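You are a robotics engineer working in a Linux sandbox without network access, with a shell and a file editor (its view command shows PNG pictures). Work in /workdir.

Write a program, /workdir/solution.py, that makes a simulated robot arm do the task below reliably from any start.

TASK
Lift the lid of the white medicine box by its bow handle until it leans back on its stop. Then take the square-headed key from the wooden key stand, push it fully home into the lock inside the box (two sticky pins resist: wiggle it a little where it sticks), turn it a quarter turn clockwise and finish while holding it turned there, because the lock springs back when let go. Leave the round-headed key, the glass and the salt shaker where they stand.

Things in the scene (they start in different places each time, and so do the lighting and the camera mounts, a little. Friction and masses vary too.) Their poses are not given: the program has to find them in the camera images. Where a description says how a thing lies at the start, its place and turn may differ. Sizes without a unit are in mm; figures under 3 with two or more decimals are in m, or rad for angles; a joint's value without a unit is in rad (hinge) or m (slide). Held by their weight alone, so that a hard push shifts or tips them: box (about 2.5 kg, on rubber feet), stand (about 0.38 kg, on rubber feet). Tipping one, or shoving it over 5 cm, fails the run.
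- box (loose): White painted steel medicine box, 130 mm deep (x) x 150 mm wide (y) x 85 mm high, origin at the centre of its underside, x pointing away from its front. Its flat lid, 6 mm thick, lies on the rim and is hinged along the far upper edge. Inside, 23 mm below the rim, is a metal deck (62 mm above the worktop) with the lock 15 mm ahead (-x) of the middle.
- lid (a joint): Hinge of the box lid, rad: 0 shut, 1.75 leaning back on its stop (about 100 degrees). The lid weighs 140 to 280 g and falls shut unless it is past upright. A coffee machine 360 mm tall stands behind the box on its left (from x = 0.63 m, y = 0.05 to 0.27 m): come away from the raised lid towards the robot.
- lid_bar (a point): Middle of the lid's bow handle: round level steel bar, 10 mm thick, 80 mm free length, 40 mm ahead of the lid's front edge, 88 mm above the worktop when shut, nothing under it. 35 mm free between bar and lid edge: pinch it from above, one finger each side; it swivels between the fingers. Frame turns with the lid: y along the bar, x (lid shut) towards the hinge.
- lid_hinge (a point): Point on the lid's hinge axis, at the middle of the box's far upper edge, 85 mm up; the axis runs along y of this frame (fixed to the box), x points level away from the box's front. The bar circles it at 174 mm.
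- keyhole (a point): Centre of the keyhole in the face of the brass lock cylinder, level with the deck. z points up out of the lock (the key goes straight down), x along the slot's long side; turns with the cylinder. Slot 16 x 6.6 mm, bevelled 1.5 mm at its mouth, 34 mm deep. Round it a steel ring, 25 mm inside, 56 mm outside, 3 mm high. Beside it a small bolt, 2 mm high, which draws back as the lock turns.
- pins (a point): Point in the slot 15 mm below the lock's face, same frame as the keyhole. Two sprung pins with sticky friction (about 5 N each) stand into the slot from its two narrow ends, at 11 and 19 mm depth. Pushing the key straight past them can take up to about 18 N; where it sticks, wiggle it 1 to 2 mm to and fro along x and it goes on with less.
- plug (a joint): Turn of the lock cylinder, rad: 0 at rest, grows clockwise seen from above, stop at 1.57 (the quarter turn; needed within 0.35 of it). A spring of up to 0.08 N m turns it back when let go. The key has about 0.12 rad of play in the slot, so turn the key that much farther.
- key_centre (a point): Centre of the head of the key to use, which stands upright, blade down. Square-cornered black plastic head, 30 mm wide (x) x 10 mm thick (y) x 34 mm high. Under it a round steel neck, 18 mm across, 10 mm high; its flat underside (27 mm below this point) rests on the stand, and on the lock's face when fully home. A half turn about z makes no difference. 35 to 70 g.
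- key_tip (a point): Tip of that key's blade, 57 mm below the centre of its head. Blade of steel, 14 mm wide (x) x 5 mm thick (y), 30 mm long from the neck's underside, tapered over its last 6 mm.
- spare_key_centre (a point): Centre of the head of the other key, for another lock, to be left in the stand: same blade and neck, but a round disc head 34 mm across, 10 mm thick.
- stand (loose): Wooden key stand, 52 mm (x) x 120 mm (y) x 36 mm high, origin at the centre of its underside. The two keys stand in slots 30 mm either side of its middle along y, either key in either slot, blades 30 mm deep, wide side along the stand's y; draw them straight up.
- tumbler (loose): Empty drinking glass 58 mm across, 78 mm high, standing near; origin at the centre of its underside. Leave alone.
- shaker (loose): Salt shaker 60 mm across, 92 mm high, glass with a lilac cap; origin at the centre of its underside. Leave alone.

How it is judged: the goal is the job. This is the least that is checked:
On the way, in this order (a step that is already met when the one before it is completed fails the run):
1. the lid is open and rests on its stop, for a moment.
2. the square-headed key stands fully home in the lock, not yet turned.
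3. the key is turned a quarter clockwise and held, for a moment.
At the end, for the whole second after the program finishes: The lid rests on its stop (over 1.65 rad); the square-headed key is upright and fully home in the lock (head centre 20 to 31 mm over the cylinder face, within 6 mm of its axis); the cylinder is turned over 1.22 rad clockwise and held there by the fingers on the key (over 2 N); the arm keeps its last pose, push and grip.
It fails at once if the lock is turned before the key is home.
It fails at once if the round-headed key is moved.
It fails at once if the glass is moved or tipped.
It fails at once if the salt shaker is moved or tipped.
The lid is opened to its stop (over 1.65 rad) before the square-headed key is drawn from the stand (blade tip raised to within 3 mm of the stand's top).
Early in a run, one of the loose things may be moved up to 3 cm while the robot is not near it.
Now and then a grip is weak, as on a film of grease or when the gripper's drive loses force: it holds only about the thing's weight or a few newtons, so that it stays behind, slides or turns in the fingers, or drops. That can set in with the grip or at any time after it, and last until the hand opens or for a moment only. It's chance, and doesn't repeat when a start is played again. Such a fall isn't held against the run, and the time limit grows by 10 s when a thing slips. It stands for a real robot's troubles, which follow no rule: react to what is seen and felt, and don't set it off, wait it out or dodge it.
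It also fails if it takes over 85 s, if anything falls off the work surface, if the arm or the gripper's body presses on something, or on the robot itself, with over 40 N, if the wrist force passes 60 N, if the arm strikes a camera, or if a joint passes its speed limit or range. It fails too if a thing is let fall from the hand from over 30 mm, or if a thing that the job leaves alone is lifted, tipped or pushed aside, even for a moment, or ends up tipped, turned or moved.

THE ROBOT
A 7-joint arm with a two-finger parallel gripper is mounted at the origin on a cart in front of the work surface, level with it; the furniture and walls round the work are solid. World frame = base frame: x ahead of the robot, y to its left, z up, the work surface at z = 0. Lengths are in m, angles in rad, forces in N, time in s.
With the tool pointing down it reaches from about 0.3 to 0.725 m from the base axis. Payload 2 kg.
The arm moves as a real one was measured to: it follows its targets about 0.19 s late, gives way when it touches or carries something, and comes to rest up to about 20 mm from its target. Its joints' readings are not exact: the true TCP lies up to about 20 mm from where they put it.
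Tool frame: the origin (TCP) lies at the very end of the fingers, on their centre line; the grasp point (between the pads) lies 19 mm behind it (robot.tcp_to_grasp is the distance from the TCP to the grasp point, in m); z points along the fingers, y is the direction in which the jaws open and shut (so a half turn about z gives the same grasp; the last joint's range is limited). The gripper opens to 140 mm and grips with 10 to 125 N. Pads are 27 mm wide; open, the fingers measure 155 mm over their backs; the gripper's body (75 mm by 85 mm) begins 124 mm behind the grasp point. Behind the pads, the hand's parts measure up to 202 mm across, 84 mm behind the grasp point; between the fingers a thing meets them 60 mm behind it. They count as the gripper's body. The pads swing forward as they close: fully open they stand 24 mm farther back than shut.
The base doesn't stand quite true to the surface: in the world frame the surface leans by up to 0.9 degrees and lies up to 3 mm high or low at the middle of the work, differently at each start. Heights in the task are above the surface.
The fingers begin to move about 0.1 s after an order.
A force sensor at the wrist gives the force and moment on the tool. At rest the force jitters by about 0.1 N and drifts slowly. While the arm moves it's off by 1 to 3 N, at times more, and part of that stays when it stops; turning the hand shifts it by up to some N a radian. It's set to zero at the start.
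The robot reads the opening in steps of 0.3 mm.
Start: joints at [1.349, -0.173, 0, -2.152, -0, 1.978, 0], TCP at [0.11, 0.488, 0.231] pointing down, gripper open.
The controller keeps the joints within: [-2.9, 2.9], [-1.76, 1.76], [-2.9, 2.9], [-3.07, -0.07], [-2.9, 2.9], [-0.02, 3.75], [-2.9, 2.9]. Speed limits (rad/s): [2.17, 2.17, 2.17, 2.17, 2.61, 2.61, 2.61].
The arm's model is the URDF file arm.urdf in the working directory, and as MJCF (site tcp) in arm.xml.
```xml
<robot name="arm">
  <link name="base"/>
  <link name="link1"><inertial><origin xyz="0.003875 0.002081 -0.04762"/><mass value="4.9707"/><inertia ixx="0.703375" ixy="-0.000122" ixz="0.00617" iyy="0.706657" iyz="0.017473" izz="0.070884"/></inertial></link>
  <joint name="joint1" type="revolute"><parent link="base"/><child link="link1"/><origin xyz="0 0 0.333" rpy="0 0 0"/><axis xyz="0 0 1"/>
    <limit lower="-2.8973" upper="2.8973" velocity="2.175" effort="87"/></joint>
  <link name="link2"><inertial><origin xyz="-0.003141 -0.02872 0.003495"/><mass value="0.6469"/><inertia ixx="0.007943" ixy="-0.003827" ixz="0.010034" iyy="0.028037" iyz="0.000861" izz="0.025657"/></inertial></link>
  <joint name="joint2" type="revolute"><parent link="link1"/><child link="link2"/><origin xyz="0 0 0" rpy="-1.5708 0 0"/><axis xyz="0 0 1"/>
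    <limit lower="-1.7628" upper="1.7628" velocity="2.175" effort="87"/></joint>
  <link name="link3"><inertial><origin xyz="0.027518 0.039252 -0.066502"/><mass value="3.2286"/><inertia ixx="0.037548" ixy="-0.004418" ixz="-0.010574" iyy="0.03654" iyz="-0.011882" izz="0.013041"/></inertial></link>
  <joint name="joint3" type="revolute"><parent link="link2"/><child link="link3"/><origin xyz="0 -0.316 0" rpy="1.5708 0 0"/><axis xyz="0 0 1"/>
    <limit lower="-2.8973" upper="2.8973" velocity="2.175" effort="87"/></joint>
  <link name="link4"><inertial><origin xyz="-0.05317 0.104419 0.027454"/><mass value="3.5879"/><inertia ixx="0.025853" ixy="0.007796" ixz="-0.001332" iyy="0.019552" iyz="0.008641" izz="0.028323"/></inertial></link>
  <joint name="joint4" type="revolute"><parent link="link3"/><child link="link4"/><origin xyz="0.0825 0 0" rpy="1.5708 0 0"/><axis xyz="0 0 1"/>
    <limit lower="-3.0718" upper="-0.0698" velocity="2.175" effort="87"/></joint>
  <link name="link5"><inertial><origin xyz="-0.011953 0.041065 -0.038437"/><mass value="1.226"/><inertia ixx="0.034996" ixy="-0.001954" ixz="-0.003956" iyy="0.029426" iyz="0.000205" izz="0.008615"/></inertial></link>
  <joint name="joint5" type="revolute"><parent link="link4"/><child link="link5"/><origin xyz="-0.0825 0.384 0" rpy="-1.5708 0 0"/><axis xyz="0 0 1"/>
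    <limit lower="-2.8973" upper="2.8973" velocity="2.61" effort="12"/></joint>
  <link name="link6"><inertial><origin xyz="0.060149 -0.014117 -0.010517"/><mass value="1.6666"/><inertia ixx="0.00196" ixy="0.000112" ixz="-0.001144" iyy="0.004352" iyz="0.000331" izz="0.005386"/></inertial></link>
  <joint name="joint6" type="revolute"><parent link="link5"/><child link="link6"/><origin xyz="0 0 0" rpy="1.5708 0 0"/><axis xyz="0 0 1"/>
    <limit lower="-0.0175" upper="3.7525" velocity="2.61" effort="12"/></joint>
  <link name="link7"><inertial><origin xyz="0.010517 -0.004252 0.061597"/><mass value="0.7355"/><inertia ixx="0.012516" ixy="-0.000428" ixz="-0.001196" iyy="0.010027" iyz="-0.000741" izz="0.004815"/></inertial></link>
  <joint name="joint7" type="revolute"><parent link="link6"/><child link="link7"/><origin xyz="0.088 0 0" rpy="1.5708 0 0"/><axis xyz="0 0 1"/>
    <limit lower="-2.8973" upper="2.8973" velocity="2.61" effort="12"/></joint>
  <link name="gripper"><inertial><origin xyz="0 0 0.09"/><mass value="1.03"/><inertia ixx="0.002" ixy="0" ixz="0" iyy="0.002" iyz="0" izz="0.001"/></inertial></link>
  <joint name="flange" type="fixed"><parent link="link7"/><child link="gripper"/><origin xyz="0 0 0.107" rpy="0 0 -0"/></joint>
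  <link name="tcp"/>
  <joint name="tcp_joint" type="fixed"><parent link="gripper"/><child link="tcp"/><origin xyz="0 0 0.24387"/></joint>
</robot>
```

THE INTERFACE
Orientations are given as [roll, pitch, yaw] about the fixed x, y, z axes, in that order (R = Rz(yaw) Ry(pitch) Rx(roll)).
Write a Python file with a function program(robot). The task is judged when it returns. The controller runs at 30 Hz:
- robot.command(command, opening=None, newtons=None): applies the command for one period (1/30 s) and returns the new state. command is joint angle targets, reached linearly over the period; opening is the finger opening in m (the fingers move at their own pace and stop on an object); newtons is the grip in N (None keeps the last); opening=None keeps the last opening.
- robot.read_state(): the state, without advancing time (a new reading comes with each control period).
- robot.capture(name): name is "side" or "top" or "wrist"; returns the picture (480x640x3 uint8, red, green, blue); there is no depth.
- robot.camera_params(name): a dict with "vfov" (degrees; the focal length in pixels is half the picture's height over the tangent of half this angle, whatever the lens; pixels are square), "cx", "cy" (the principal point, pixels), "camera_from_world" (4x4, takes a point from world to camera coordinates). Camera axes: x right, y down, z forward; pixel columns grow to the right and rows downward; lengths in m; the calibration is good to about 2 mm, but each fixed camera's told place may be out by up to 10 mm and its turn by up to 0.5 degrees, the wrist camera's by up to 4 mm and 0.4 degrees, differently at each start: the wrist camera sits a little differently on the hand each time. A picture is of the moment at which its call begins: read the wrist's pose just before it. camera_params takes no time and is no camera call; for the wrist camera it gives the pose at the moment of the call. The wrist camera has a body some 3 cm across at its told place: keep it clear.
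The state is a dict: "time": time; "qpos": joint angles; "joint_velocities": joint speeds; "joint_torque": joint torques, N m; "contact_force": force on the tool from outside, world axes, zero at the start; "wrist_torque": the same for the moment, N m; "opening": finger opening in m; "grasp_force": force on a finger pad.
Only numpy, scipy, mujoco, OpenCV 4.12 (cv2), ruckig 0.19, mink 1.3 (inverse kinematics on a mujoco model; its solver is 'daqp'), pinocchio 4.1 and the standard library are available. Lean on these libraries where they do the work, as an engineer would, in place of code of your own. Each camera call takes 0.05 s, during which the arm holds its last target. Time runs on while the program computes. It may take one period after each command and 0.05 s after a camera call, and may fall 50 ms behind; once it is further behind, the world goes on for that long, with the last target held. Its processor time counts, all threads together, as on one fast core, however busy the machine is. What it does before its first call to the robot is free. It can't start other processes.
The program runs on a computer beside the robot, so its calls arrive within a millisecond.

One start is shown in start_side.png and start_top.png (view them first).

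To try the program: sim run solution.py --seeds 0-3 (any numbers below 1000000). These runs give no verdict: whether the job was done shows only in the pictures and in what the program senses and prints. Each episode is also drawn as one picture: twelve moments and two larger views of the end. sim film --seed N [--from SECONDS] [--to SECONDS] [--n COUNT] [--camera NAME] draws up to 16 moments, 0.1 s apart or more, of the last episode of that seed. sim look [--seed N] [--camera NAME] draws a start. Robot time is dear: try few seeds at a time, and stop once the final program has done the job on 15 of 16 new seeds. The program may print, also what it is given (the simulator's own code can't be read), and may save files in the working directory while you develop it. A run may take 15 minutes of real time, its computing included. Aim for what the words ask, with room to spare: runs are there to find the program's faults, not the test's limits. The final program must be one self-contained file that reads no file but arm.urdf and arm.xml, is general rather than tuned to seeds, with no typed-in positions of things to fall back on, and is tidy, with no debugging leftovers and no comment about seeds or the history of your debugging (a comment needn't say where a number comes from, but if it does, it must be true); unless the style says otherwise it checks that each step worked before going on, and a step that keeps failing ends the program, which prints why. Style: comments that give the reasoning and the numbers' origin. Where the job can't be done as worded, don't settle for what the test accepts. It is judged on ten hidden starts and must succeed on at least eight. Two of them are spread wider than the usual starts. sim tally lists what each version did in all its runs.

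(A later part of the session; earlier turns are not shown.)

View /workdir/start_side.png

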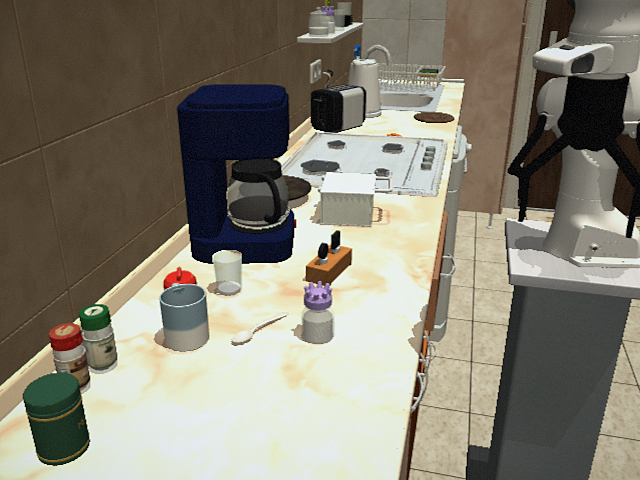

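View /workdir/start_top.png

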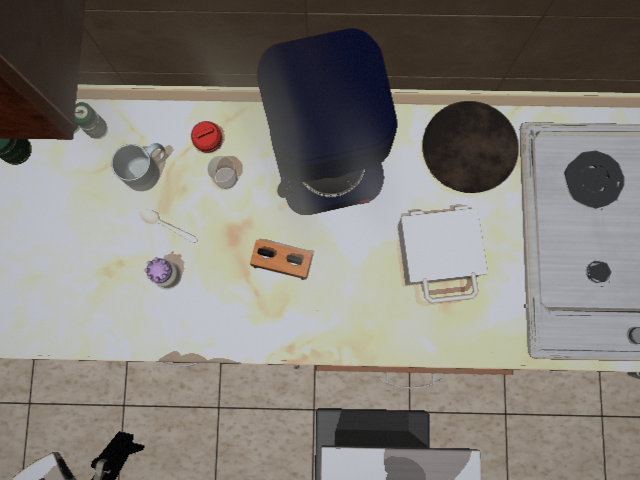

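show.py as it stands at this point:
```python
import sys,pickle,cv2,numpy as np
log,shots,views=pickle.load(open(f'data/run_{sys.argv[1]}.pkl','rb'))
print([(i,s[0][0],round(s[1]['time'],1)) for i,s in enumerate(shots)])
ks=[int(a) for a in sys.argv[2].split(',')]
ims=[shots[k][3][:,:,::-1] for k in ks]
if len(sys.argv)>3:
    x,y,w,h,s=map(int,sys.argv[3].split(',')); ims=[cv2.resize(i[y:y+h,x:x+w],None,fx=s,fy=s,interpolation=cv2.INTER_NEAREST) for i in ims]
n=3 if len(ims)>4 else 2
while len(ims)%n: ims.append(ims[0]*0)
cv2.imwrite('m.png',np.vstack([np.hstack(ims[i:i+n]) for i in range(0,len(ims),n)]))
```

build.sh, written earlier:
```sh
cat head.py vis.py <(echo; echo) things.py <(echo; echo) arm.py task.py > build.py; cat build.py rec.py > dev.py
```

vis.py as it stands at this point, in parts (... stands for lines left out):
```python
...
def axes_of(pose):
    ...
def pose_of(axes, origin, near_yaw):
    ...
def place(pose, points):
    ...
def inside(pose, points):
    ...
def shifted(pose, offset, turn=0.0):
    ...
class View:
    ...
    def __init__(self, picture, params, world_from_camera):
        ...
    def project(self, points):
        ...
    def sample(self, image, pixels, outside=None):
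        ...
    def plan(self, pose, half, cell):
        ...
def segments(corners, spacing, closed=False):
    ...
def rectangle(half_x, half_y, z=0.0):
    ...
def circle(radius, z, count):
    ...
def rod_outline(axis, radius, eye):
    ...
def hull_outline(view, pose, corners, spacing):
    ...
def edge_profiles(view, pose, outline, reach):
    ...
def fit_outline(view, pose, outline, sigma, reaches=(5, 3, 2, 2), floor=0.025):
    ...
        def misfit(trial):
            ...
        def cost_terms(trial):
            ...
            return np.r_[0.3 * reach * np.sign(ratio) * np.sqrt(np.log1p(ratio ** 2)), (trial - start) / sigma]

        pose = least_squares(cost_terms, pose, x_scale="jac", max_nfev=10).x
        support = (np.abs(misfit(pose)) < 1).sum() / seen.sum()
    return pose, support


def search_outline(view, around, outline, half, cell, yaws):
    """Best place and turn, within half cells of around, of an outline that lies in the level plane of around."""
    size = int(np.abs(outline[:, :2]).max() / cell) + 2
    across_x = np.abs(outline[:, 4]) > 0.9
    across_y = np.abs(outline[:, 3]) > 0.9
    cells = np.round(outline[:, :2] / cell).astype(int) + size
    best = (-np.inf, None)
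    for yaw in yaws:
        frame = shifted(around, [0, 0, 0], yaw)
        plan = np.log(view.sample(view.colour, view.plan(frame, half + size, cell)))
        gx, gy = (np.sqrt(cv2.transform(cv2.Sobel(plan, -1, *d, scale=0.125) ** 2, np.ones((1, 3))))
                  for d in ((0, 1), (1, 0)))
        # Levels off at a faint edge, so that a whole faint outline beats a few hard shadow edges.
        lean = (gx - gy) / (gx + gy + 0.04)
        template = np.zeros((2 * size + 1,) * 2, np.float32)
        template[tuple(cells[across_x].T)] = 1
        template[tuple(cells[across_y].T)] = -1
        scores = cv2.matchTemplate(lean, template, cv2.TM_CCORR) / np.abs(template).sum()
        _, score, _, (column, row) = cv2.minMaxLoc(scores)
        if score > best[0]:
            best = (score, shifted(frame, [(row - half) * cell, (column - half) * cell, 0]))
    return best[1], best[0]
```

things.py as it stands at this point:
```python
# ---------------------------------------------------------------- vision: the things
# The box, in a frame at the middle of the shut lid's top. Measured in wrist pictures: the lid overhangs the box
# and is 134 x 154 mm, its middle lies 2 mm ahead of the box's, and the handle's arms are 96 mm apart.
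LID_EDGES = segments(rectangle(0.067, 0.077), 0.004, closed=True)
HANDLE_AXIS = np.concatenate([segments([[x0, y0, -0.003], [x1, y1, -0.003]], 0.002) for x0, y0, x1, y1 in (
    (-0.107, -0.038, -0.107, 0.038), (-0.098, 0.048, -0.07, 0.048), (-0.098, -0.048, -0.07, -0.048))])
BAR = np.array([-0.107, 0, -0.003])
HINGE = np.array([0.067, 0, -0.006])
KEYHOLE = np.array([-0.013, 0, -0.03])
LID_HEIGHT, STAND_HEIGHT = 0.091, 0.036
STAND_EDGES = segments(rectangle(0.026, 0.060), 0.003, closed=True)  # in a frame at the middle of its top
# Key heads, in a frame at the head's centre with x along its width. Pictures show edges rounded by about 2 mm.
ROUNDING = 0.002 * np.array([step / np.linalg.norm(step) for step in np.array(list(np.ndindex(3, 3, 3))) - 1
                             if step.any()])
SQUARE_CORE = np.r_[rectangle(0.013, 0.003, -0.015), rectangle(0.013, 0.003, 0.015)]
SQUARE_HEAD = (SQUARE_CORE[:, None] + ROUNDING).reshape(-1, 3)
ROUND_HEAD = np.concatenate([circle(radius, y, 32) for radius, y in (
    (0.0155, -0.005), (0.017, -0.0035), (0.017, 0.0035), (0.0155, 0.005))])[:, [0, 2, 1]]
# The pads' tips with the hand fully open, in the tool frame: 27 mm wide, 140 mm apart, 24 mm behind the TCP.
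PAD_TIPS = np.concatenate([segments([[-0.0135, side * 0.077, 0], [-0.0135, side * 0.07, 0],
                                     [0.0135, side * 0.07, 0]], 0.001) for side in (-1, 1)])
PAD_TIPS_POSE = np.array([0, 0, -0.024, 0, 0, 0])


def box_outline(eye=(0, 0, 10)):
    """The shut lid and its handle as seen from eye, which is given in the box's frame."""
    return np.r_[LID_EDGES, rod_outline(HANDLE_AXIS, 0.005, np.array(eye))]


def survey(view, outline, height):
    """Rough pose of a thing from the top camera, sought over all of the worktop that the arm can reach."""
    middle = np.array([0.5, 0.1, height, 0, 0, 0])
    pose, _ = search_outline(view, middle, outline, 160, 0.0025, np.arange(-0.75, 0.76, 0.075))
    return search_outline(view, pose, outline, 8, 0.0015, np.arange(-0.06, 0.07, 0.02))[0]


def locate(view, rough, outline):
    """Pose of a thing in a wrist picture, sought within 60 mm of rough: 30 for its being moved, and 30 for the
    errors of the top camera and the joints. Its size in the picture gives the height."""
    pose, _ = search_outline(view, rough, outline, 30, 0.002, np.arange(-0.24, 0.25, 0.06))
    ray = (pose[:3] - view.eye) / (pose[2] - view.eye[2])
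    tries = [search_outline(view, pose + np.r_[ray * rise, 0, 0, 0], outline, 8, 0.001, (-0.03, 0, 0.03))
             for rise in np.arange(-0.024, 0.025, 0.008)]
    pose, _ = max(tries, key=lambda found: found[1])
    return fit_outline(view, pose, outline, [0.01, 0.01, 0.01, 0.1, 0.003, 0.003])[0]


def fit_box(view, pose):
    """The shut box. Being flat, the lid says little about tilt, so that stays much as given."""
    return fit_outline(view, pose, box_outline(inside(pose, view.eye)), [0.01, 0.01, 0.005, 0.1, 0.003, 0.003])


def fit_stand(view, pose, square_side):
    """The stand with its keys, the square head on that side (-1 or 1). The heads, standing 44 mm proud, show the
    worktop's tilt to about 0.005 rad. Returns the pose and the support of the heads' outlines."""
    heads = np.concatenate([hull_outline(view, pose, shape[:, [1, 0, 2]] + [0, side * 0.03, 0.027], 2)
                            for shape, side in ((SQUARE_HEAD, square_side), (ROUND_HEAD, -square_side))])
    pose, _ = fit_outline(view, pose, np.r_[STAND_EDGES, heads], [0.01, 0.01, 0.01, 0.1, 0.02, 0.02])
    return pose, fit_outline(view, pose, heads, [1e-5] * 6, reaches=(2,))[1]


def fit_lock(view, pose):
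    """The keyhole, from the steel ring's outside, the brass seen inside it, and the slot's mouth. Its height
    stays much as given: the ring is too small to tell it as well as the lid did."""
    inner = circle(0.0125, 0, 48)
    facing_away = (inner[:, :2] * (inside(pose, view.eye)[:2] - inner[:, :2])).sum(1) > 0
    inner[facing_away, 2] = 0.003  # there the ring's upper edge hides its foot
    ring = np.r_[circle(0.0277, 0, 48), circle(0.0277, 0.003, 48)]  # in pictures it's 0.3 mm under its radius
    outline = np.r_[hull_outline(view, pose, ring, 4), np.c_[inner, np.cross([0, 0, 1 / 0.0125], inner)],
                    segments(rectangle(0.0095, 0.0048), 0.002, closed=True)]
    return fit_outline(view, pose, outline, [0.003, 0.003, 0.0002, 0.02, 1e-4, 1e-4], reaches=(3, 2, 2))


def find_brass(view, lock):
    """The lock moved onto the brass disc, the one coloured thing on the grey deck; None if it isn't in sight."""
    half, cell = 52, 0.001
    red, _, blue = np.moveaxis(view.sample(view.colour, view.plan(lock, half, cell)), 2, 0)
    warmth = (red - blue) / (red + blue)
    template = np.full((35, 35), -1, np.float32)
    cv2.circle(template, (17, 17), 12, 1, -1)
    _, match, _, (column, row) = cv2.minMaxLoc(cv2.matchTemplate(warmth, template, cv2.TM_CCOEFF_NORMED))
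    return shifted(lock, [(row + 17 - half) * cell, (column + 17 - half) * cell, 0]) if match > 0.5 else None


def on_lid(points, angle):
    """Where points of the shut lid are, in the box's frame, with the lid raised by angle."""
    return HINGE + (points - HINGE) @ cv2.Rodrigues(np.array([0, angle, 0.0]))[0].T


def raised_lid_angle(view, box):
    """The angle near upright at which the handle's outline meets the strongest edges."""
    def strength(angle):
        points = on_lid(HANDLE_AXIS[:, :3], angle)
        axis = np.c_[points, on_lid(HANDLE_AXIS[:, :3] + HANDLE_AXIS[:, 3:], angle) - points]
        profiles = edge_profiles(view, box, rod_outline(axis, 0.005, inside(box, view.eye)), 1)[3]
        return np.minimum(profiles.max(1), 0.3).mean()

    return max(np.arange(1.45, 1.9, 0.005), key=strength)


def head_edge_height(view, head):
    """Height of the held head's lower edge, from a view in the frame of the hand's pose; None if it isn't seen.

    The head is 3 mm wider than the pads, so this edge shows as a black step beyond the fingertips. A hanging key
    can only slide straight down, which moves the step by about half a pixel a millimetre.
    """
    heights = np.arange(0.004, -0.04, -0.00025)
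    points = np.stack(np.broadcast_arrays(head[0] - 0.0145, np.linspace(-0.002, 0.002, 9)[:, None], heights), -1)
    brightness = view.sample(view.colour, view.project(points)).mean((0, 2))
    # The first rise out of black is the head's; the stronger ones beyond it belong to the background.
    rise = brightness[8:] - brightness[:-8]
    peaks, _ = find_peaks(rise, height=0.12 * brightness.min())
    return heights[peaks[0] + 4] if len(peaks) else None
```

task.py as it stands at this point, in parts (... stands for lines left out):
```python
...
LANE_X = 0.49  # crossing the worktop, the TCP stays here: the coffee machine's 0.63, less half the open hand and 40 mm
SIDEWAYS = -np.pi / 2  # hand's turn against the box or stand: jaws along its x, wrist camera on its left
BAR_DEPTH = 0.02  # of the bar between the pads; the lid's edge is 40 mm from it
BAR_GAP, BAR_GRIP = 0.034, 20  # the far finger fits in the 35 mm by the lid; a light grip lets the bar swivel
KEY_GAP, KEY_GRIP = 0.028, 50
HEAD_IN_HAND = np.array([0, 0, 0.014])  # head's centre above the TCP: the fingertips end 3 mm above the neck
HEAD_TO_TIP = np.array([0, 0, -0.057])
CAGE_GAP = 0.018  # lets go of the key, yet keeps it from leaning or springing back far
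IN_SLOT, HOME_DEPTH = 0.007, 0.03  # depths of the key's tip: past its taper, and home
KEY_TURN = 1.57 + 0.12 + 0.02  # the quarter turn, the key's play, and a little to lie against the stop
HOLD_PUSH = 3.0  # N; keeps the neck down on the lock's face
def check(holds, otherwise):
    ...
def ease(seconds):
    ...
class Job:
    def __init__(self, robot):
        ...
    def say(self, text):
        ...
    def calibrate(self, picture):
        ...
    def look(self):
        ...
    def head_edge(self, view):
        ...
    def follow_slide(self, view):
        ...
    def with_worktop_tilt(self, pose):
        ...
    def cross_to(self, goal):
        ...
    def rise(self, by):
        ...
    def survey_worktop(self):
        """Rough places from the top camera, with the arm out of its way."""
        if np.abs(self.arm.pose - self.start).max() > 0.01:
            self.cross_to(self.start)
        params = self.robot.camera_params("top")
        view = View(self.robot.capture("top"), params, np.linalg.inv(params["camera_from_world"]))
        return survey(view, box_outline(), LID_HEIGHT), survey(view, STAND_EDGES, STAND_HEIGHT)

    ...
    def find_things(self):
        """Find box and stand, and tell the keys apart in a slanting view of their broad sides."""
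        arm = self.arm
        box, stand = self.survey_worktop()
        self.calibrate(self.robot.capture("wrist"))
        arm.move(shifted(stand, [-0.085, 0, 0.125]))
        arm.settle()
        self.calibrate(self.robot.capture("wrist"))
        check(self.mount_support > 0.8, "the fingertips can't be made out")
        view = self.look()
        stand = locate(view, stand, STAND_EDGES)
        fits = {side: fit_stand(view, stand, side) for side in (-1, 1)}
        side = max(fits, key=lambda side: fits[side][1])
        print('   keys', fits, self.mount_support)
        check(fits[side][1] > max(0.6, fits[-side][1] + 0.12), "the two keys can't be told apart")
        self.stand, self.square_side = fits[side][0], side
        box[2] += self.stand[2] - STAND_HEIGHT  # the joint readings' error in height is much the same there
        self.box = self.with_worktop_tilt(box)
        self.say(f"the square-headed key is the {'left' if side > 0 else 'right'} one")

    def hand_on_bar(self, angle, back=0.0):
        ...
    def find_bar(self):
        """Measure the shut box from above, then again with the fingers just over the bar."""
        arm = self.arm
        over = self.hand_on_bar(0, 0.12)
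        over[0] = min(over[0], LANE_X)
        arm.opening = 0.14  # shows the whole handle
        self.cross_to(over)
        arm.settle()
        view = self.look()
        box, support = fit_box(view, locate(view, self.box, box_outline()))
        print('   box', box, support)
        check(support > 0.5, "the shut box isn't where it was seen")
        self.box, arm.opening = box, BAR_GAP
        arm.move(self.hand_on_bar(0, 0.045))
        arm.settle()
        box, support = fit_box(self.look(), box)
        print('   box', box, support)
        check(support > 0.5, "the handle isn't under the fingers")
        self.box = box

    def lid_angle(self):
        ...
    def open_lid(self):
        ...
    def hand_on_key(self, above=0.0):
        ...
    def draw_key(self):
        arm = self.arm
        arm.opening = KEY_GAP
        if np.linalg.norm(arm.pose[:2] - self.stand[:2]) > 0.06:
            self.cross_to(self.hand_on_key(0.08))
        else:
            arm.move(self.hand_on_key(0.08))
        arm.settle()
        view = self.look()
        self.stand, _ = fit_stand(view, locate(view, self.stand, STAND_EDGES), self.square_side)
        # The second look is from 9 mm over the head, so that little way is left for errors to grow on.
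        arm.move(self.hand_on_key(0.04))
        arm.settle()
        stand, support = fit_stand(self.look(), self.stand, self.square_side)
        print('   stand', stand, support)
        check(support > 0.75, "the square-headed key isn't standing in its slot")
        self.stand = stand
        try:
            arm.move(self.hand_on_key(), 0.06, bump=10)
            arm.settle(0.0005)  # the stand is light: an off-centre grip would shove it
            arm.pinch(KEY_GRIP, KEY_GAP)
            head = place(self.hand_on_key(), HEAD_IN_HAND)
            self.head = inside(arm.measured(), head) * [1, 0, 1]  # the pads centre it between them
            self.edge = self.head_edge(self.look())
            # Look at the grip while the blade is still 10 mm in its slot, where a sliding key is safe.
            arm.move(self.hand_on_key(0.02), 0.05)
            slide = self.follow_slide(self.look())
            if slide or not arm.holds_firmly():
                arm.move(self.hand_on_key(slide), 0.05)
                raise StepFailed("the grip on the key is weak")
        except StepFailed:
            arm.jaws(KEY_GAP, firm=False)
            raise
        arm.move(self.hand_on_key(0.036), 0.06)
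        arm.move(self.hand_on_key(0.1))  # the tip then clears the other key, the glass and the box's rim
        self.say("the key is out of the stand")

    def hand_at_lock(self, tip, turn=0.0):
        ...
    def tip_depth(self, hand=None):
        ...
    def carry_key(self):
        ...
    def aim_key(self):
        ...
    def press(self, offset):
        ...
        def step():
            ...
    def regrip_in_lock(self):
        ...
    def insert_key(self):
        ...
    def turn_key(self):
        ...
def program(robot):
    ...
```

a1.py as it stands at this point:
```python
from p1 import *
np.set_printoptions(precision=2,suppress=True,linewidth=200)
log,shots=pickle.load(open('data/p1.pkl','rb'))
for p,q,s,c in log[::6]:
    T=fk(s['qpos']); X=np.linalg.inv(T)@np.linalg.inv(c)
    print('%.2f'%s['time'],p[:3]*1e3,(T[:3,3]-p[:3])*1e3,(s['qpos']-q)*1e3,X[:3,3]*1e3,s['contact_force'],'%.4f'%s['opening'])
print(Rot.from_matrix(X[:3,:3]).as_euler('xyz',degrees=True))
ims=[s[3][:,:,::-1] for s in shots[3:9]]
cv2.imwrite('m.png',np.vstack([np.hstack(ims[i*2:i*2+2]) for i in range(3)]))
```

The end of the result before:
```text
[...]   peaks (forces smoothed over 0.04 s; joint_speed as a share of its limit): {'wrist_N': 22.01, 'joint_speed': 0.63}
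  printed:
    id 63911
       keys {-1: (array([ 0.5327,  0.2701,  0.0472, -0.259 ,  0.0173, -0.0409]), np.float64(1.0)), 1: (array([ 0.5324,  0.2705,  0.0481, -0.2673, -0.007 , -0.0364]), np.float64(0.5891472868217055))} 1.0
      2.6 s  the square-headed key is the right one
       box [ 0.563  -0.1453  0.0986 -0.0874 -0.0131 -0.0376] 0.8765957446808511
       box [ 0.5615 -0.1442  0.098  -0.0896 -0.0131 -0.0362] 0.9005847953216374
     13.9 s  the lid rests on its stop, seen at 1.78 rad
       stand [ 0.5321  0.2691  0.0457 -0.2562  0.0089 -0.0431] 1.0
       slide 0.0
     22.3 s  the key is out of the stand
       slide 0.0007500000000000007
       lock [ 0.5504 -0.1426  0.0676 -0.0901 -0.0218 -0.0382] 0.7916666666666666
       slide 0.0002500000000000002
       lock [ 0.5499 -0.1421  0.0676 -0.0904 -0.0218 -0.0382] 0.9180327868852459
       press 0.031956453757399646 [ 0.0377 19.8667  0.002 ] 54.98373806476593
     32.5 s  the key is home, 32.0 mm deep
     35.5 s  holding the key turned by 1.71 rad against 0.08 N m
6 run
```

```bash
cd /workdir; python show.py 00829 0,3
```

View /workdir/m.png

```text
[(0, 't', 0.0), (1, 'w', 0.3), (2, 'w', 3.2), (3, 'w', 3.3), (4, 't', 6.2), (5, 'w', 6.4), (6, 'w', 9.4), (7, 'w', 9.4), (8, 't', 12.3), (9, 'w', 12.6), (10, 'w', 15.6), (11, 'w', 15.7)]
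```

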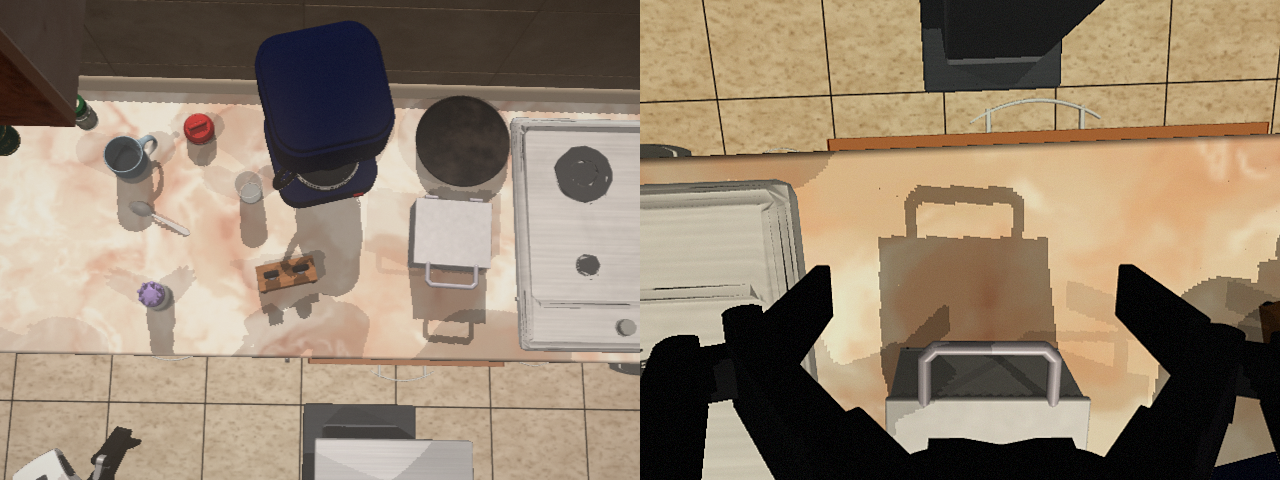

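```bash
cd /workdir; for s in $(seq 100 159); do f=$(sim look --seed $s --camera top | sed 's/picture: //'); mv $f data/looktop_$s.png; done
python - <<'E'
s=open('vis.py').read()
s=s.replace('''def search_outline(view, around, outline, half, cell, yaws):
    """Best place and turn, within half cells of around, of an outline that lies in the level plane of around."""
''','''def search_outline(view, around, outline, half, cell, yaws, paint=None):
    """Best place and turn, within half cells of around, of an outline that lies in the level plane of around.

    paint, if given, rates log colours; its mean within the outline's bounds counts towards the score.
    """
''')
s=s.replace('''        _, score, _, (column, row)''','''        if paint:
            bounds = np.zeros_like(template)
            (top, left), (bottom, right) = cells.min(0), cells.max(0)
            bounds[top:bottom, left:right] = 1 / ((bottom - top) * (right - left))
            scores += cv2.matchTemplate(paint(*cv2.split(plan)), bounds, cv2.TM_CCORR)
        _, score, _, (column, row)''')
open('vis.py','w').write(s)
s=open('things.py').read()
s=s.replace('''def survey(view, outline, height):
    """Rough pose of a thing from the top camera, sought over all of the worktop that the arm can reach."""
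''','''def wood(red, green, blue):
    """High for orange; low for grey, red or yellow."""
    return 2 * np.minimum(red - green, green - blue)


def white(red, green, blue):
    """Highest for no colour, which sets the lid apart from its own shadow on the warm worktop."""
    return -0.5 * np.abs(red - blue)


def survey(view, outline, paint, height):
    """Rough pose of a thing from the top camera, sought over all of the worktop that the arm can reach."""
''').replace("np.arange(-0.75, 0.76, 0.075))","np.arange(-0.75, 0.76, 0.075), paint)")
s=s.replace("def locate(view, rough, outline):","def locate(view, rough, outline, paint):").replace("np.arange(-0.24, 0.25, 0.06))","np.arange(-0.24, 0.25, 0.06), paint)")
open('things.py','w').write(s)
s=open('task.py').read()
s=s.replace("survey(view, box_outline(), LID_HEIGHT), survey(view, STAND_EDGES, STAND_HEIGHT)","survey(view, box_outline(), white, LID_HEIGHT), survey(view, STAND_EDGES, wood, STAND_HEIGHT)")
s=s.replace("stand, STAND_EDGES)","stand, STAND_EDGES, wood)").replace("self.box, box_outline())","self.box, box_outline(), white)")
open('task.py','w').write(s)
E
bash build.sh
cat > t6.py <<'E'
import pickle,glob
exec(open('build.py').read())
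np.set_printoptions(precision=3,suppress=True,linewidth=200)
P=pickle.load(open('data/p1.pkl','rb'))[1][0][2]; T=np.linalg.inv(P['camera_from_world'])
items=[(f,cv2.imread(f)[:,:,::-1].copy()) for f in sorted(glob.glob('data/looktop_*'))]+[(f,pickle.load(open(f,'rb'))[1][0][3]) for f in glob.glob('data/run_*')]
mm=cv2.minMaxLoc; R=[];ims=[]
for f,im in items:
    v=View(im,P,T); row=[]; im=im.copy()
    for o,pa,h in ((box_outline(),white,.091),(STAND_EDGES,wood,.036)):
        maps=[]; cv2.minMaxLoc=lambda s:(maps.append(s.copy()),mm(s))[1]; p=survey(v,o,pa,h); cv2.minMaxLoc=mm
        second=-9
        for yaw,m in zip(np.arange(-.75,.76,.075),maps):
            c=inside(np.array([.5,.1,h,yaw,0,0]),p[:3])[:2]/.0025+160; m=m.copy(); best=m.max(); cv2.circle(m,(int(c[1]),int(c[0])),26,-9,-1); second=max(second,m.max())
        row+=[p[0],p[1],p[3],max(m.max() for m in maps[:21])-second]
        for u in v.project(place(p,o[:,:3])): cv2.circle(im,tuple(int(a+.5) for a in u),1,(255,0,0),-1)
    R.append(row); ims.append(im[110:370,190:570,::-1])
R=np.array(R); print(R.min(0),R.max(0),sep='\n'); print(np.sort(R[:,3])[:8],np.sort(R[:,7])[:8])
ks=list(np.argsort(R[:,3])[:4])+list(np.argsort(R[:,7])[:4])+[R[:,0].argmax(),R[:,1].argmax(),R[:,4].argmax(),R[:,5].argmin()]
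print([items[k][0] for k in ks])
for c in (0,1,2,4,5,6): o=np.argsort(R[:,c]); print(c,[(items[k][0][-7:-4],round(R[k,c],3)) for k in list(o[:3])+list(o[-3:])])
cv2.imwrite('m.png',np.vstack([np.hstack([ims[k] for k in ks[i*4:i*4+4]]) for i in range(3)]))
E
python t6.py | sed 's/np.float64//g'
```

View /workdir/m.png

```text
[ 0.503 -0.143 -0.225  0.089  0.426  0.155 -0.355  0.249]
[ 0.615 -0.001  0.225  0.363  0.579  0.353  0.41   0.769]
[0.089 0.104 0.104 0.115 0.117 0.119 0.127 0.128] [0.249 0.284 0.317 0.329 0.375 0.38  0.391 0.413]
['data/looktop_5.png', 'data/run_20486.pkl', 'data/run_63911.pkl', 'data/looktop_135.png', 'data/looktop_121.png', 'data/run_00829.pkl', 'data/looktop_141.png', 'data/looktop_151.png', 'data/looktop_100.png', 'data/looktop_140.png', 'data/looktop_130.png', 'data/looktop_126.png']
0 [('129', (0.503)), ('139', (0.504)), ('103', (0.515)), ('125', (0.613)), ('130', (0.614)), ('100', (0.615))]
1 [('151', (-0.143)), ('159', (-0.136)), ('110', (-0.13)), ('682', (-0.01)), ('p_1', (-0.009)), ('140', (-0.001))]
2 [('112', (-0.225)), ('_11', (-0.205)), ('682', (-0.19)), ('142', (0.205)), ('126', (0.225)), ('p_8', (0.225))]
4 [('115', (0.426)), ('134', (0.435)), ('110', (0.45)), ('813', (0.57)), ('145', (0.573)), ('130', (0.579))]
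5 [('126', (0.155)), ('105', (0.163)), ('139', (0.164)), ('682', (0.345)), ('170', (0.346)), ('153', (0.353))]
6 [('119', (-0.355)), ('p_5', (-0.355)), ('p_2', (-0.34)), ('126', (0.375)), ('111', (0.395)), ('937', (0.41))]
```

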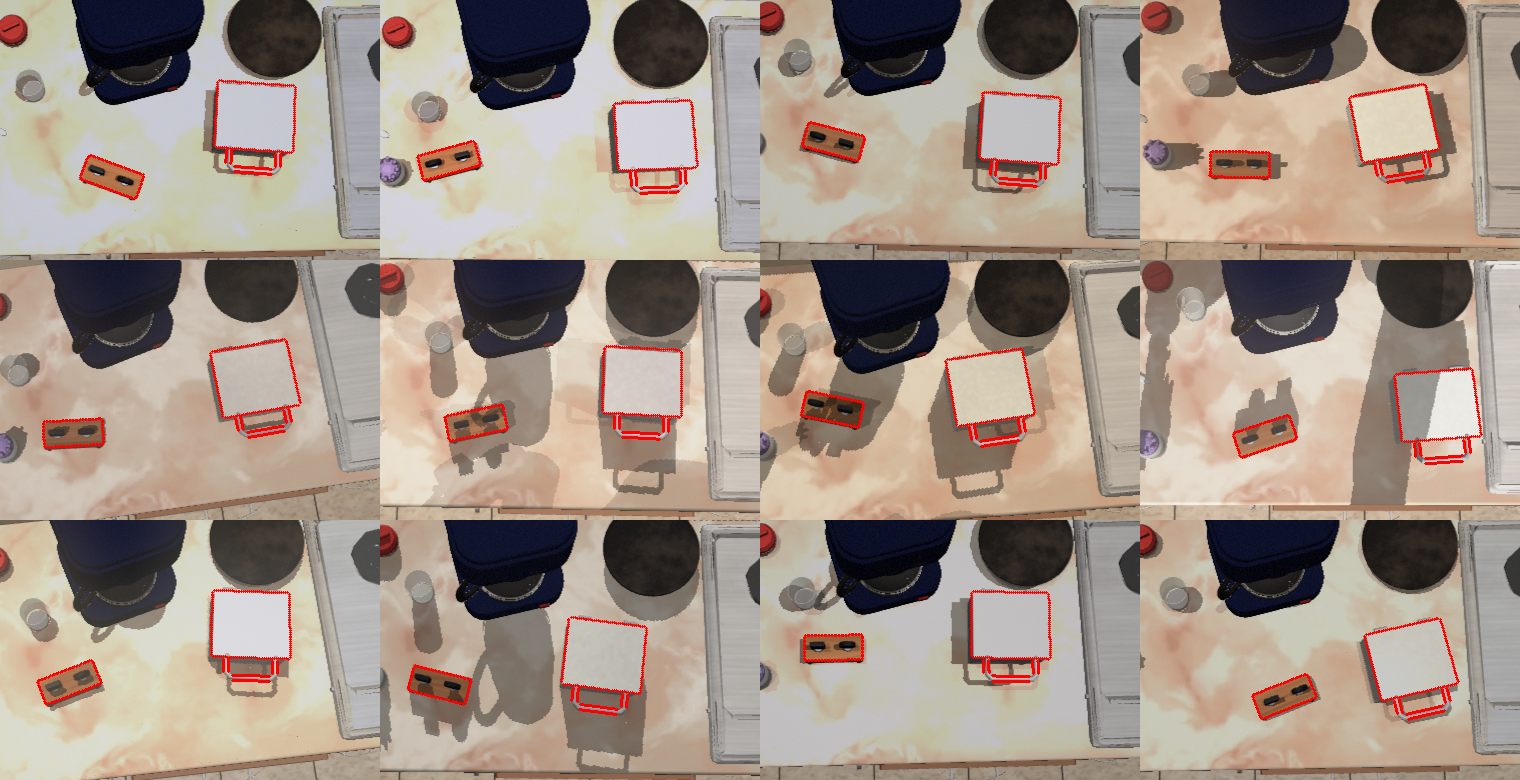

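```bash
cd /workdir; cat > t7.py <<'E'
exec(open('t6.py').read().split('mm=cv2')[0]); mm=cv2.minMaxLoc; out=[]
for f,im in items:
    v=View(im,P,T); o,pa,h=box_outline(),white,.091
    maps=[]; cv2.minMaxLoc=lambda s:(maps.append(s.copy()),mm(s))[1]; p=survey(v,o,pa,h); cv2.minMaxLoc=mm; sec=(-9,)
    for yaw,m in zip(np.arange(-.75,.76,.075),maps):
        F=np.array([.5,.1,h,yaw,0,0]); c=inside(F,p[:3])[:2]/.0025+160; m=m.copy(); cv2.circle(m,(int(c[1]),int(c[0])),26,-9,-1); _,s,_,(a,b)=mm(m)
        if s>sec[0]: sec=(s,*place(F,[(b-160)*.0025,(a-160)*.0025,0])[:2],yaw)
    b=max(m.max() for m in maps[:21]); out.append((b-sec[0],b,*sec))
print(np.array(sorted(out)[:14]))
E
python t7.py
```

```text
[[ 0.089  0.413  0.324  0.247  0.113 -0.   ]
 [ 0.104  0.395  0.291  0.527 -0.297 -0.   ]
 [ 0.104  0.414  0.31   0.263  0.143 -0.   ]
 [ 0.115  0.393  0.278  0.262  0.128 -0.   ]
 [ 0.117  0.402  0.285  0.552 -0.285 -0.   ]
 [ 0.119  0.406  0.287  0.12   0.105 -0.   ]
 [ 0.127  0.444  0.316  0.1    0.113 -0.   ]
 [ 0.128  0.413  0.285  0.265  0.14  -0.   ]
 [ 0.129  0.408  0.278  0.545 -0.297 -0.   ]
 [ 0.14   0.416  0.276  0.237  0.12  -0.   ]
 [ 0.141  0.418  0.277  0.537 -0.282 -0.   ]
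 [ 0.142  0.466  0.324  0.262  0.115 -0.   ]
 [ 0.145  0.452  0.307  0.547 -0.295 -0.   ]
 [ 0.148  0.436  0.288  0.1   -0.02  -0.   ]]
```

```bash
cd /workdir; python - <<'E'
s=open('things.py').read()
s=s.replace('''    """Highest for no colour, which sets the lid apart from its own shadow on the warm worktop."""
    return -0.5 * np.abs(red - blue)''','''    """Highest for a plain face without colour. That sets the lid apart from its own shadow on the warm worktop,
    and from the many straight lines of the hob and the cart."""
    pattern = np.minimum(np.abs(green - cv2.blur(green, (7, 7))), 0.03)
    return -0.5 * np.abs(red - blue) - 12 * pattern''')
open('things.py','w').write(s)
E
bash build.sh; python t7.py; python t6.py | head -3
```

```text
[[ 0.041  0.284  0.242  0.1    0.113 -0.   ]
 [ 0.051  0.243  0.192  0.12   0.105 -0.   ]
 [ 0.065  0.272  0.207  0.107  0.098 -0.   ]
 [ 0.071  0.267  0.196  0.11   0.09  -0.   ]
 [ 0.078  0.338  0.26   0.105  0.1   -0.   ]
 [ 0.083  0.272  0.189  0.095 -0.013 -0.075]
 [ 0.087  0.295  0.207  0.1   -0.02  -0.   ]
 [ 0.089  0.265  0.177  0.107  0.1   -0.   ]
 [ 0.096  0.305  0.209  0.12   0.11  -0.   ]
 [ 0.096  0.305  0.209  0.12   0.11  -0.   ]
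 [ 0.099  0.307  0.209  0.1    0.088 -0.   ]
 [ 0.111  0.323  0.211  0.112  0.085 -0.   ]
 [ 0.117  0.237  0.12   0.537 -0.3   -0.   ]
 [ 0.133  0.315  0.183  0.105 -0.012 -0.   ]]
[ 0.503 -0.143 -0.225  0.041  0.426  0.155 -0.355  0.249]
[ 0.615 -0.001  0.225  0.376  0.579  0.353  0.41   0.769]
[0.041 0.051 0.065 0.071 0.078 0.083 0.087 0.089] [0.249 0.284 0.317 0.329 0.375 0.38  0.391 0.413]
```

```bash
cd /workdir; python - <<'E'
s=open('things.py').read()
a=s.index('    """Highest for a plain'); b=s.index('def survey')
s=s[:a]+'''    """Highest for no colour, which sets the lid apart from its own shadow on the warm worktop."""
    return -0.5 * np.abs(red - blue)


'''+s[b:]
s=s.replace("np.arange(-0.75, 0.76, 0.075), paint)","np.arange(-0.75, 0.76, 0.075), paint,\n                             reach=(0.35, 0.725))")
open('things.py','w').write(s)
s=open('vis.py').read()
s=s.replace("yaws, paint=None):","yaws, paint=None, reach=None):").replace("counts towards the score.\n","counts towards the score. reach,\n    if given, bounds the distance from the robot's base.\n")
s=s.replace('''        _, score, _, (column, row)''','''        if reach:
            ticks, base = np.arange(-half, half + 1) * cell, inside(frame, np.zeros(3))
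            distance = np.hypot(ticks[:, None] - base[0], ticks - base[1])
            scores[(distance < reach[0]) | (distance > reach[1])] = -1
        _, score, _, (column, row)''')
open('vis.py','w').write(s)
E
bash build.sh; python t7.py | head -5;  python t6.py | head -3; sim run dev.py --seeds 25,130,141,126,151,140,115,100 | grep -v "^seed.*drawn" | cut -c1-230
```

```text
[[ 0.104  0.395  0.291  0.527 -0.297 -0.   ]
 [ 0.117  0.402  0.285  0.552 -0.285 -0.   ]
 [ 0.129  0.408  0.278  0.545 -0.297 -0.   ]
 [ 0.131  0.414  0.283  0.552 -0.277 -0.   ]
 [ 0.141  0.418  0.277  0.537 -0.282 -0.   ]
[ 0.503 -0.143 -0.225  0.104  0.426  0.155 -0.355  0.284]
[ 0.615 -0.001  0.225  0.417  0.579  0.353  0.41   0.784]
[0.104 0.117 0.129 0.131 0.141 0.142 0.143 0.145] [0.284 0.347 0.375 0.38  0.391 0.397 0.413 0.418]
seed 25: ran (35.33 s, 0.48 s of it while the program computed)
  peaks (forces smoothed over 0.04 s; joint_speed as a share of its limit): {'wrist_N': 21.48, 'joint_speed': 0.62}
  printed:
    id 00829
       keys {-1: (array([ 0.4954,  0.2225,  0.0447,  0.2065, -0.0085, -0.0176]), np.float64(0.5625)), 1: (array([ 0.4955,  0.2224,  0.0448,  0.2103, -0.0029, -0.0163]), np.float64(1.0))} 1.0
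      2.4 s  the square-headed key is the left one
       box [ 0.5866 -0.1321  0.1008 -0.0614 -0.0122 -0.0073] 0.7854077253218884
       box [ 0.586  -0.1314  0.099  -0.0738 -0.0132 -0.0076] 0.8926553672316384
     13.8 s  the lid rests on its stop, seen at 1.76 rad
       stand [ 0.4935  0.2237  0.0435  0.2122  0.0004 -0.0135] 1.0
       slide 0.0
     21.6 s  the key is out of the stand
       slide 0.0
       lock [ 0.5746 -0.1306  0.069  -0.0703 -0.0079 -0.0109] 0.8016528925619835
       slide 0.0
       lock [ 0.5741 -0.1298  0.069  -0.0689 -0.0079 -0.0109] 0.921875
       press 0.028712554521304664 [ 0.0345 20.1333  0.002 ] 50.27881443500519
     31.0 s  the key is home, 28.7 mm deep
     34.0 s  holding the key turned by 1.71 rad against 0.07 N m
seed 130: ran (37.42 s, 0.47 s of it while the program computed)
  peaks (forces smoothed over 0.04 s; joint_speed as a share of its limit): {'wrist_N': 22.79, 'joint_speed': 0.62}
  printed:
    id 47480
       keys {-1: (array([ 0.5636,  0.2642,  0.0477, -0.0198, -0.0088, -0.03  ]), np.float64(0.5038759689922481)), 1: (array([ 0.5638,  0.2639,  0.0474, -0.0118,  0.0099, -0.0283]), np.float64(1.0))} 1.0
      2.6 s  the square-headed key is the left one
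       box [ 0.5982 -0.1307  0.0994 -0.0555 -0.0084 -0.0252] 0.8369098712446352
       box [ 0.5967 -0.1298  0.099  -0.0582 -0.0095 -0.0238] 0.9096385542168675
     13.9 s  the lid rests on its stop, seen at 1.77 rad
       stand [ 0.5626  0.2641  0.0457 -0.0095  0.0108 -0.0354] 0.9655172413793104
       slide 0.0
     22.9 s  the key is out of the stand
       slide 0.0010000000000000009
       lock [ 0.5854 -0.1287  0.0688 -0.0592 -0.013  -0.0347] 0.875
       slide 0.0
       lock [ 0.585  -0.1282  0.0688 -0.0588 -0.013  -0.0347] 0.9206349206349206
       press 0.02992357532339373 [ 0.0357 20.4     0.002 ] 49.890586137771606
     33.1 s  the key is home, 29.9 mm deep
     36.1 s  holding the key turned by 1.71 rad against 0.06 N m
seed 141: ran (46.38 s, 0.4 s of it while the program computed)
  peaks (forces smoothed over 0.04 s; joint_speed as a share of its limit): {'wrist_N': 24.71, 'joint_speed': 0.62}
  printed:
    id 34054
       keys {-1: (array([ 0.5644,  0.2685,  0.0489, -0.2978,  0.0064, -0.0268]), np.float64(1.0)), 1: (array([ 0.5643,  0.2684,  0.0489, -0.2934,  0.0169, -0.0274]), np.float64(0.4393939393939394))} 1.0
      2.6 s  the square-headed key is the right one
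       box [ 0.5495 -0.0387  0.0951  0.0598 -0.0101 -0.0246] 0.6984126984126984
       box [ 0.5476 -0.0361  0.0972  0.0629 -0.0106 -0.0233] 0.5151515151515151
     13.7 s  the lid rests on its stop, seen at 1.77 rad
       stand [ 0.5631  0.2678  0.0463 -0.2938 -0.0026 -0.0254] 1.0
       slide 0.0
     21.7 s  the key is out of the stand
       slide 0.0
       lock [ 0.5354 -0.0358  0.0669  0.0629 -0.0147 -0.0209] 0.8292682926829268
       slide 0.0
       lock [ 0.5346 -0.0353  0.0669  0.0628 -0.0147 -0.0209] 0.859375
       press 0.026947235651683173 [ 0.0326 19.2     0.002 ] 49.992443919181824
     31.6 s  gripping the key anew
       press 0.02553529285368452 [ 0.0313 21.6     0.002 ] 50.39750576019287
     36.9 s  gripping the key anew
       press 0.02546962180137671 [ 0.0313 21.6     0.002 ] 50.332242250442505
     42.1 s  gripping the key anew
       press 0.024498962103458703 [0.0294 0.4    0.0005] 49.678282141685486
     45.1 s  insert_key: the key sticks 24 mm deep
     45.1 s  giving up at insert_key
seed 126: ran (33.54 s, 0.46 s of it while the program computed)
  peaks (forces smoothed over 0.04 s; joint_speed as a share of its limit): {'wrist_N': 21.47, 'joint_speed': 0.63}
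  printed:
    id 21863
       keys {-1: (array([ 0.4678,  0.1212,  0.0427,  0.3353, -0.0074, -0.0229]), np.float64(0.5396825396825397)), 1: (array([ 0.4677,  0.1212,  0.0428,  0.3355, -0.0067, -0.0239]), np.float64(1.0))} 1.0
      2.6 s  the square-headed key is the left one
       box [ 0.5207 -0.1171  0.0975  0.1694 -0.0184 -0.0199] 0.8669354838709677
       box [ 0.5191 -0.1154  0.0997  0.172  -0.0195 -0.0188] 0.813953488372093
     13.9 s  the lid rests on its stop, seen at 1.77 rad
       stand [ 0.4664  0.123   0.0422  0.3359 -0.006  -0.0298] 1.0
       slide 0.0
     20.4 s  the key is out of the stand
       slide 0.002250000000000002
       lock [ 0.5073 -0.1174  0.0695  0.1754 -0.0193 -0.0235] 0.8429752066115702
       slide 0.0
       lock [ 0.5069 -0.117   0.0695  0.1783 -0.0193 -0.0235] 0.8360655737704918
       press 0.028809543311333327 [ 0.0344 19.2     0.002 ] 50.15345513820648
     29.2 s  the key is home, 28.8 mm deep
     32.2 s  holding the key turned by 1.70 rad against 0.07 N m
seed 151: ran (33.6 s, 0.45 s of it while the program computed)
  peaks (forces smoothed over 0.04 s; joint_speed as a share of its limit): {'wrist_N': 23.33, 'joint_speed': 0.63}
  printed:
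    id 60007
       keys {-1: (array([ 0.4619,  0.1887,  0.0402,  0.3052, -0.0033, -0.0393]), np.float64(1.0)), 1: (array([ 0.4619,  0.1884,  0.0403,  0.3139,  0.0151, -0.0336]), np.float64(0.5476190476190477))} 1.0
      2.4 s  the square-headed key is the right one
       box [ 0.5016 -0.1738  0.095   0.0571 -0.0232 -0.0315] 0.9288702928870293
       box [ 0.5008 -0.1724  0.0952  0.0582 -0.0235 -0.032 ] 0.9064327485380117
     13.7 s  the lid rests on its stop, seen at 1.76 rad
       stand [ 0.4606  0.1889  0.0377  0.3072 -0.0105 -0.0408] 1.0
       slide 0.0
     20.5 s  the key is out of the stand
       slide 0.0
       lock [ 0.4903 -0.1731  0.0649  0.0625 -0.0351 -0.0234] 0.859504132231405
       slide 0.0
       lock [ 0.4898 -0.1725  0.0649  0.0618 -0.0351 -0.0234] 0.8870967741935484
       press 0.027844938376463863 [ 0.0336 20.8     0.002 ] 50.30956149101257
     29.3 s  the key is home, 27.8 mm deep
     32.3 s  holding the key turned by 1.71 rad against 0.07 N m
seed 140: ran (40.59 s, 0.41 s of it while the program computed)
  peaks (forces smoothed over 0.04 s; joint_speed as a share of its limit): {'wrist_N': 25.21, 'joint_speed': 0.63}
  printed:
    id 37529
       keys {-1: (array([ 0.4996,  0.2909,  0.0433, -0.247 , -0.0026, -0.0219]), np.float64(0.484375)), 1: (array([ 0.4997,  0.2908,  0.0431, -0.244 ,  0.0023, -0.0236]), np.float64(1.0))} 1.0
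      2.5 s  the square-headed key is the left one
       box [ 0.5319 -0.0488  0.0979 -0.1234 -0.0039 -0.0267] 0.7860082304526749
       box [ 0.5305 -0.0484  0.0981 -0.1304 -0.0044 -0.0252] 0.8947368421052632
     13.6 s  the lid rests on its stop, seen at 1.77 rad
       stand [ 0.4988  0.2909  0.0413 -0.2428  0.0005 -0.0278] 1.0
       slide 0.002250000000000002
     21.4 s  the key is out of the stand
       slide 0.002250000000000002
       lock [ 0.5197 -0.0471  0.0677 -0.1248 -0.0157 -0.0229] 0.8512396694214877
       slide 0.002250000000000002
       lock [ 0.5192 -0.0466  0.0678 -0.123  -0.0157 -0.0229] 0.9032258064516129
       press 0.0260600184948398 [ 0.0318 20.5333  0.002 ] 55.91922104358673
     30.8 s  gripping the key anew
       press 0.027719249835924616 [ 0.0335 22.4     0.002 ] 50.65829515457153
     36.3 s  the key is home, 27.7 mm deep
     39.3 s  holding the key turned by 1.70 rad against 0.06 N m
seed 115: ran (33.64 s, 0.42 s of it while the program computed)
  peaks (forces smoothed over 0.04 s; joint_speed as a share of its limit): {'wrist_N': 23.08, 'joint_speed': 0.63}
  printed:
    id 51570
       keys {-1: (array([ 0.4315,  0.2068,  0.0423, -0.0939, -0.0036, -0.0145]), np.float64(0.512)), 1: (array([ 0.4317,  0.2068,  0.042 , -0.0914,  0.0008, -0.0157]), np.float64(1.0))} 1.0
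      2.4 s  the square-headed key is the left one
       box [ 0.5182 -0.0959  0.0975  0.1067 -0.0105 -0.0086] 0.9259259259259259
       box [ 0.5173 -0.0953  0.0972  0.1066 -0.0106 -0.0077] 0.9261363636363636
     13.4 s  the lid rests on its stop, seen at 1.76 rad
       stand [ 0.4309  0.2076  0.0408 -0.0896  0.0072 -0.0187] 0.9859154929577465
       slide -0.0020000000000000018
     20.2 s  the key is out of the stand
       slide -0.004750000000000004
       lock [ 0.5056 -0.0967  0.0671  0.108  -0.0054 -0.0193] 0.8823529411764706
       slide 0.0002500000000000002
       lock [ 0.5053 -0.096   0.0671  0.1093 -0.0054 -0.0193] 0.8888888888888888
       press 0.02901595283601775 [ 0.0347 20.4     0.002 ] 50.075653195381165
     29.3 s  the key is home, 29.0 mm deep
     32.3 s  holding the key turned by 1.70 rad against 0.10 N m
seed 100: ran (36.78 s, 0.42 s of it while the program computed)
  peaks (forces smoothed over 0.04 s; joint_speed as a share of its limit): {'wrist_N': 21.09, 'joint_speed': 0.58}
  printed:
    id 35048
       keys {-1: (array([ 0.5244,  0.2811,  0.0447,  0.2439, -0.0036, -0.0238]), np.float64(0.5078125)), 1: (array([ 0.5246,  0.281 ,  0.0445,  0.2491,  0.0071, -0.0216]), np.float64(0.9922480620155039))} 1.0
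      2.3 s  the square-headed key is the left one
       box [ 0.5982 -0.0883  0.0976 -0.1853 -0.0104 -0.0182] 0.8744939271255061
       box [ 0.5968 -0.0858  0.0981 -0.184  -0.0099 -0.0167] 0.8685714285714285
     13.9 s  the lid rests on its stop, seen at 1.78 rad
       stand [ 0.5226  0.2816  0.0426  0.2489  0.0041 -0.0193] 0.9793103448275862
       slide 0.0
     22.7 s  the key is out of the stand
       slide 0.0025000000000000022
       lock [ 0.5858 -0.0835  0.0679 -0.1834 -0.0082 -0.0179] 0.8083333333333333
       slide 0.0
       lock [ 0.5852 -0.083   0.0679 -0.1777 -0.0082 -0.0179] 0.9206349206349206
       press 0.029917795692283835 [ 0.0356 19.0667  0.002 ] 50.263901352882385
     32.5 s  the key is home, 29.9 mm deep
     35.5 s  holding the key turned by 1.70 rad against 0.08 N m
8 run
```

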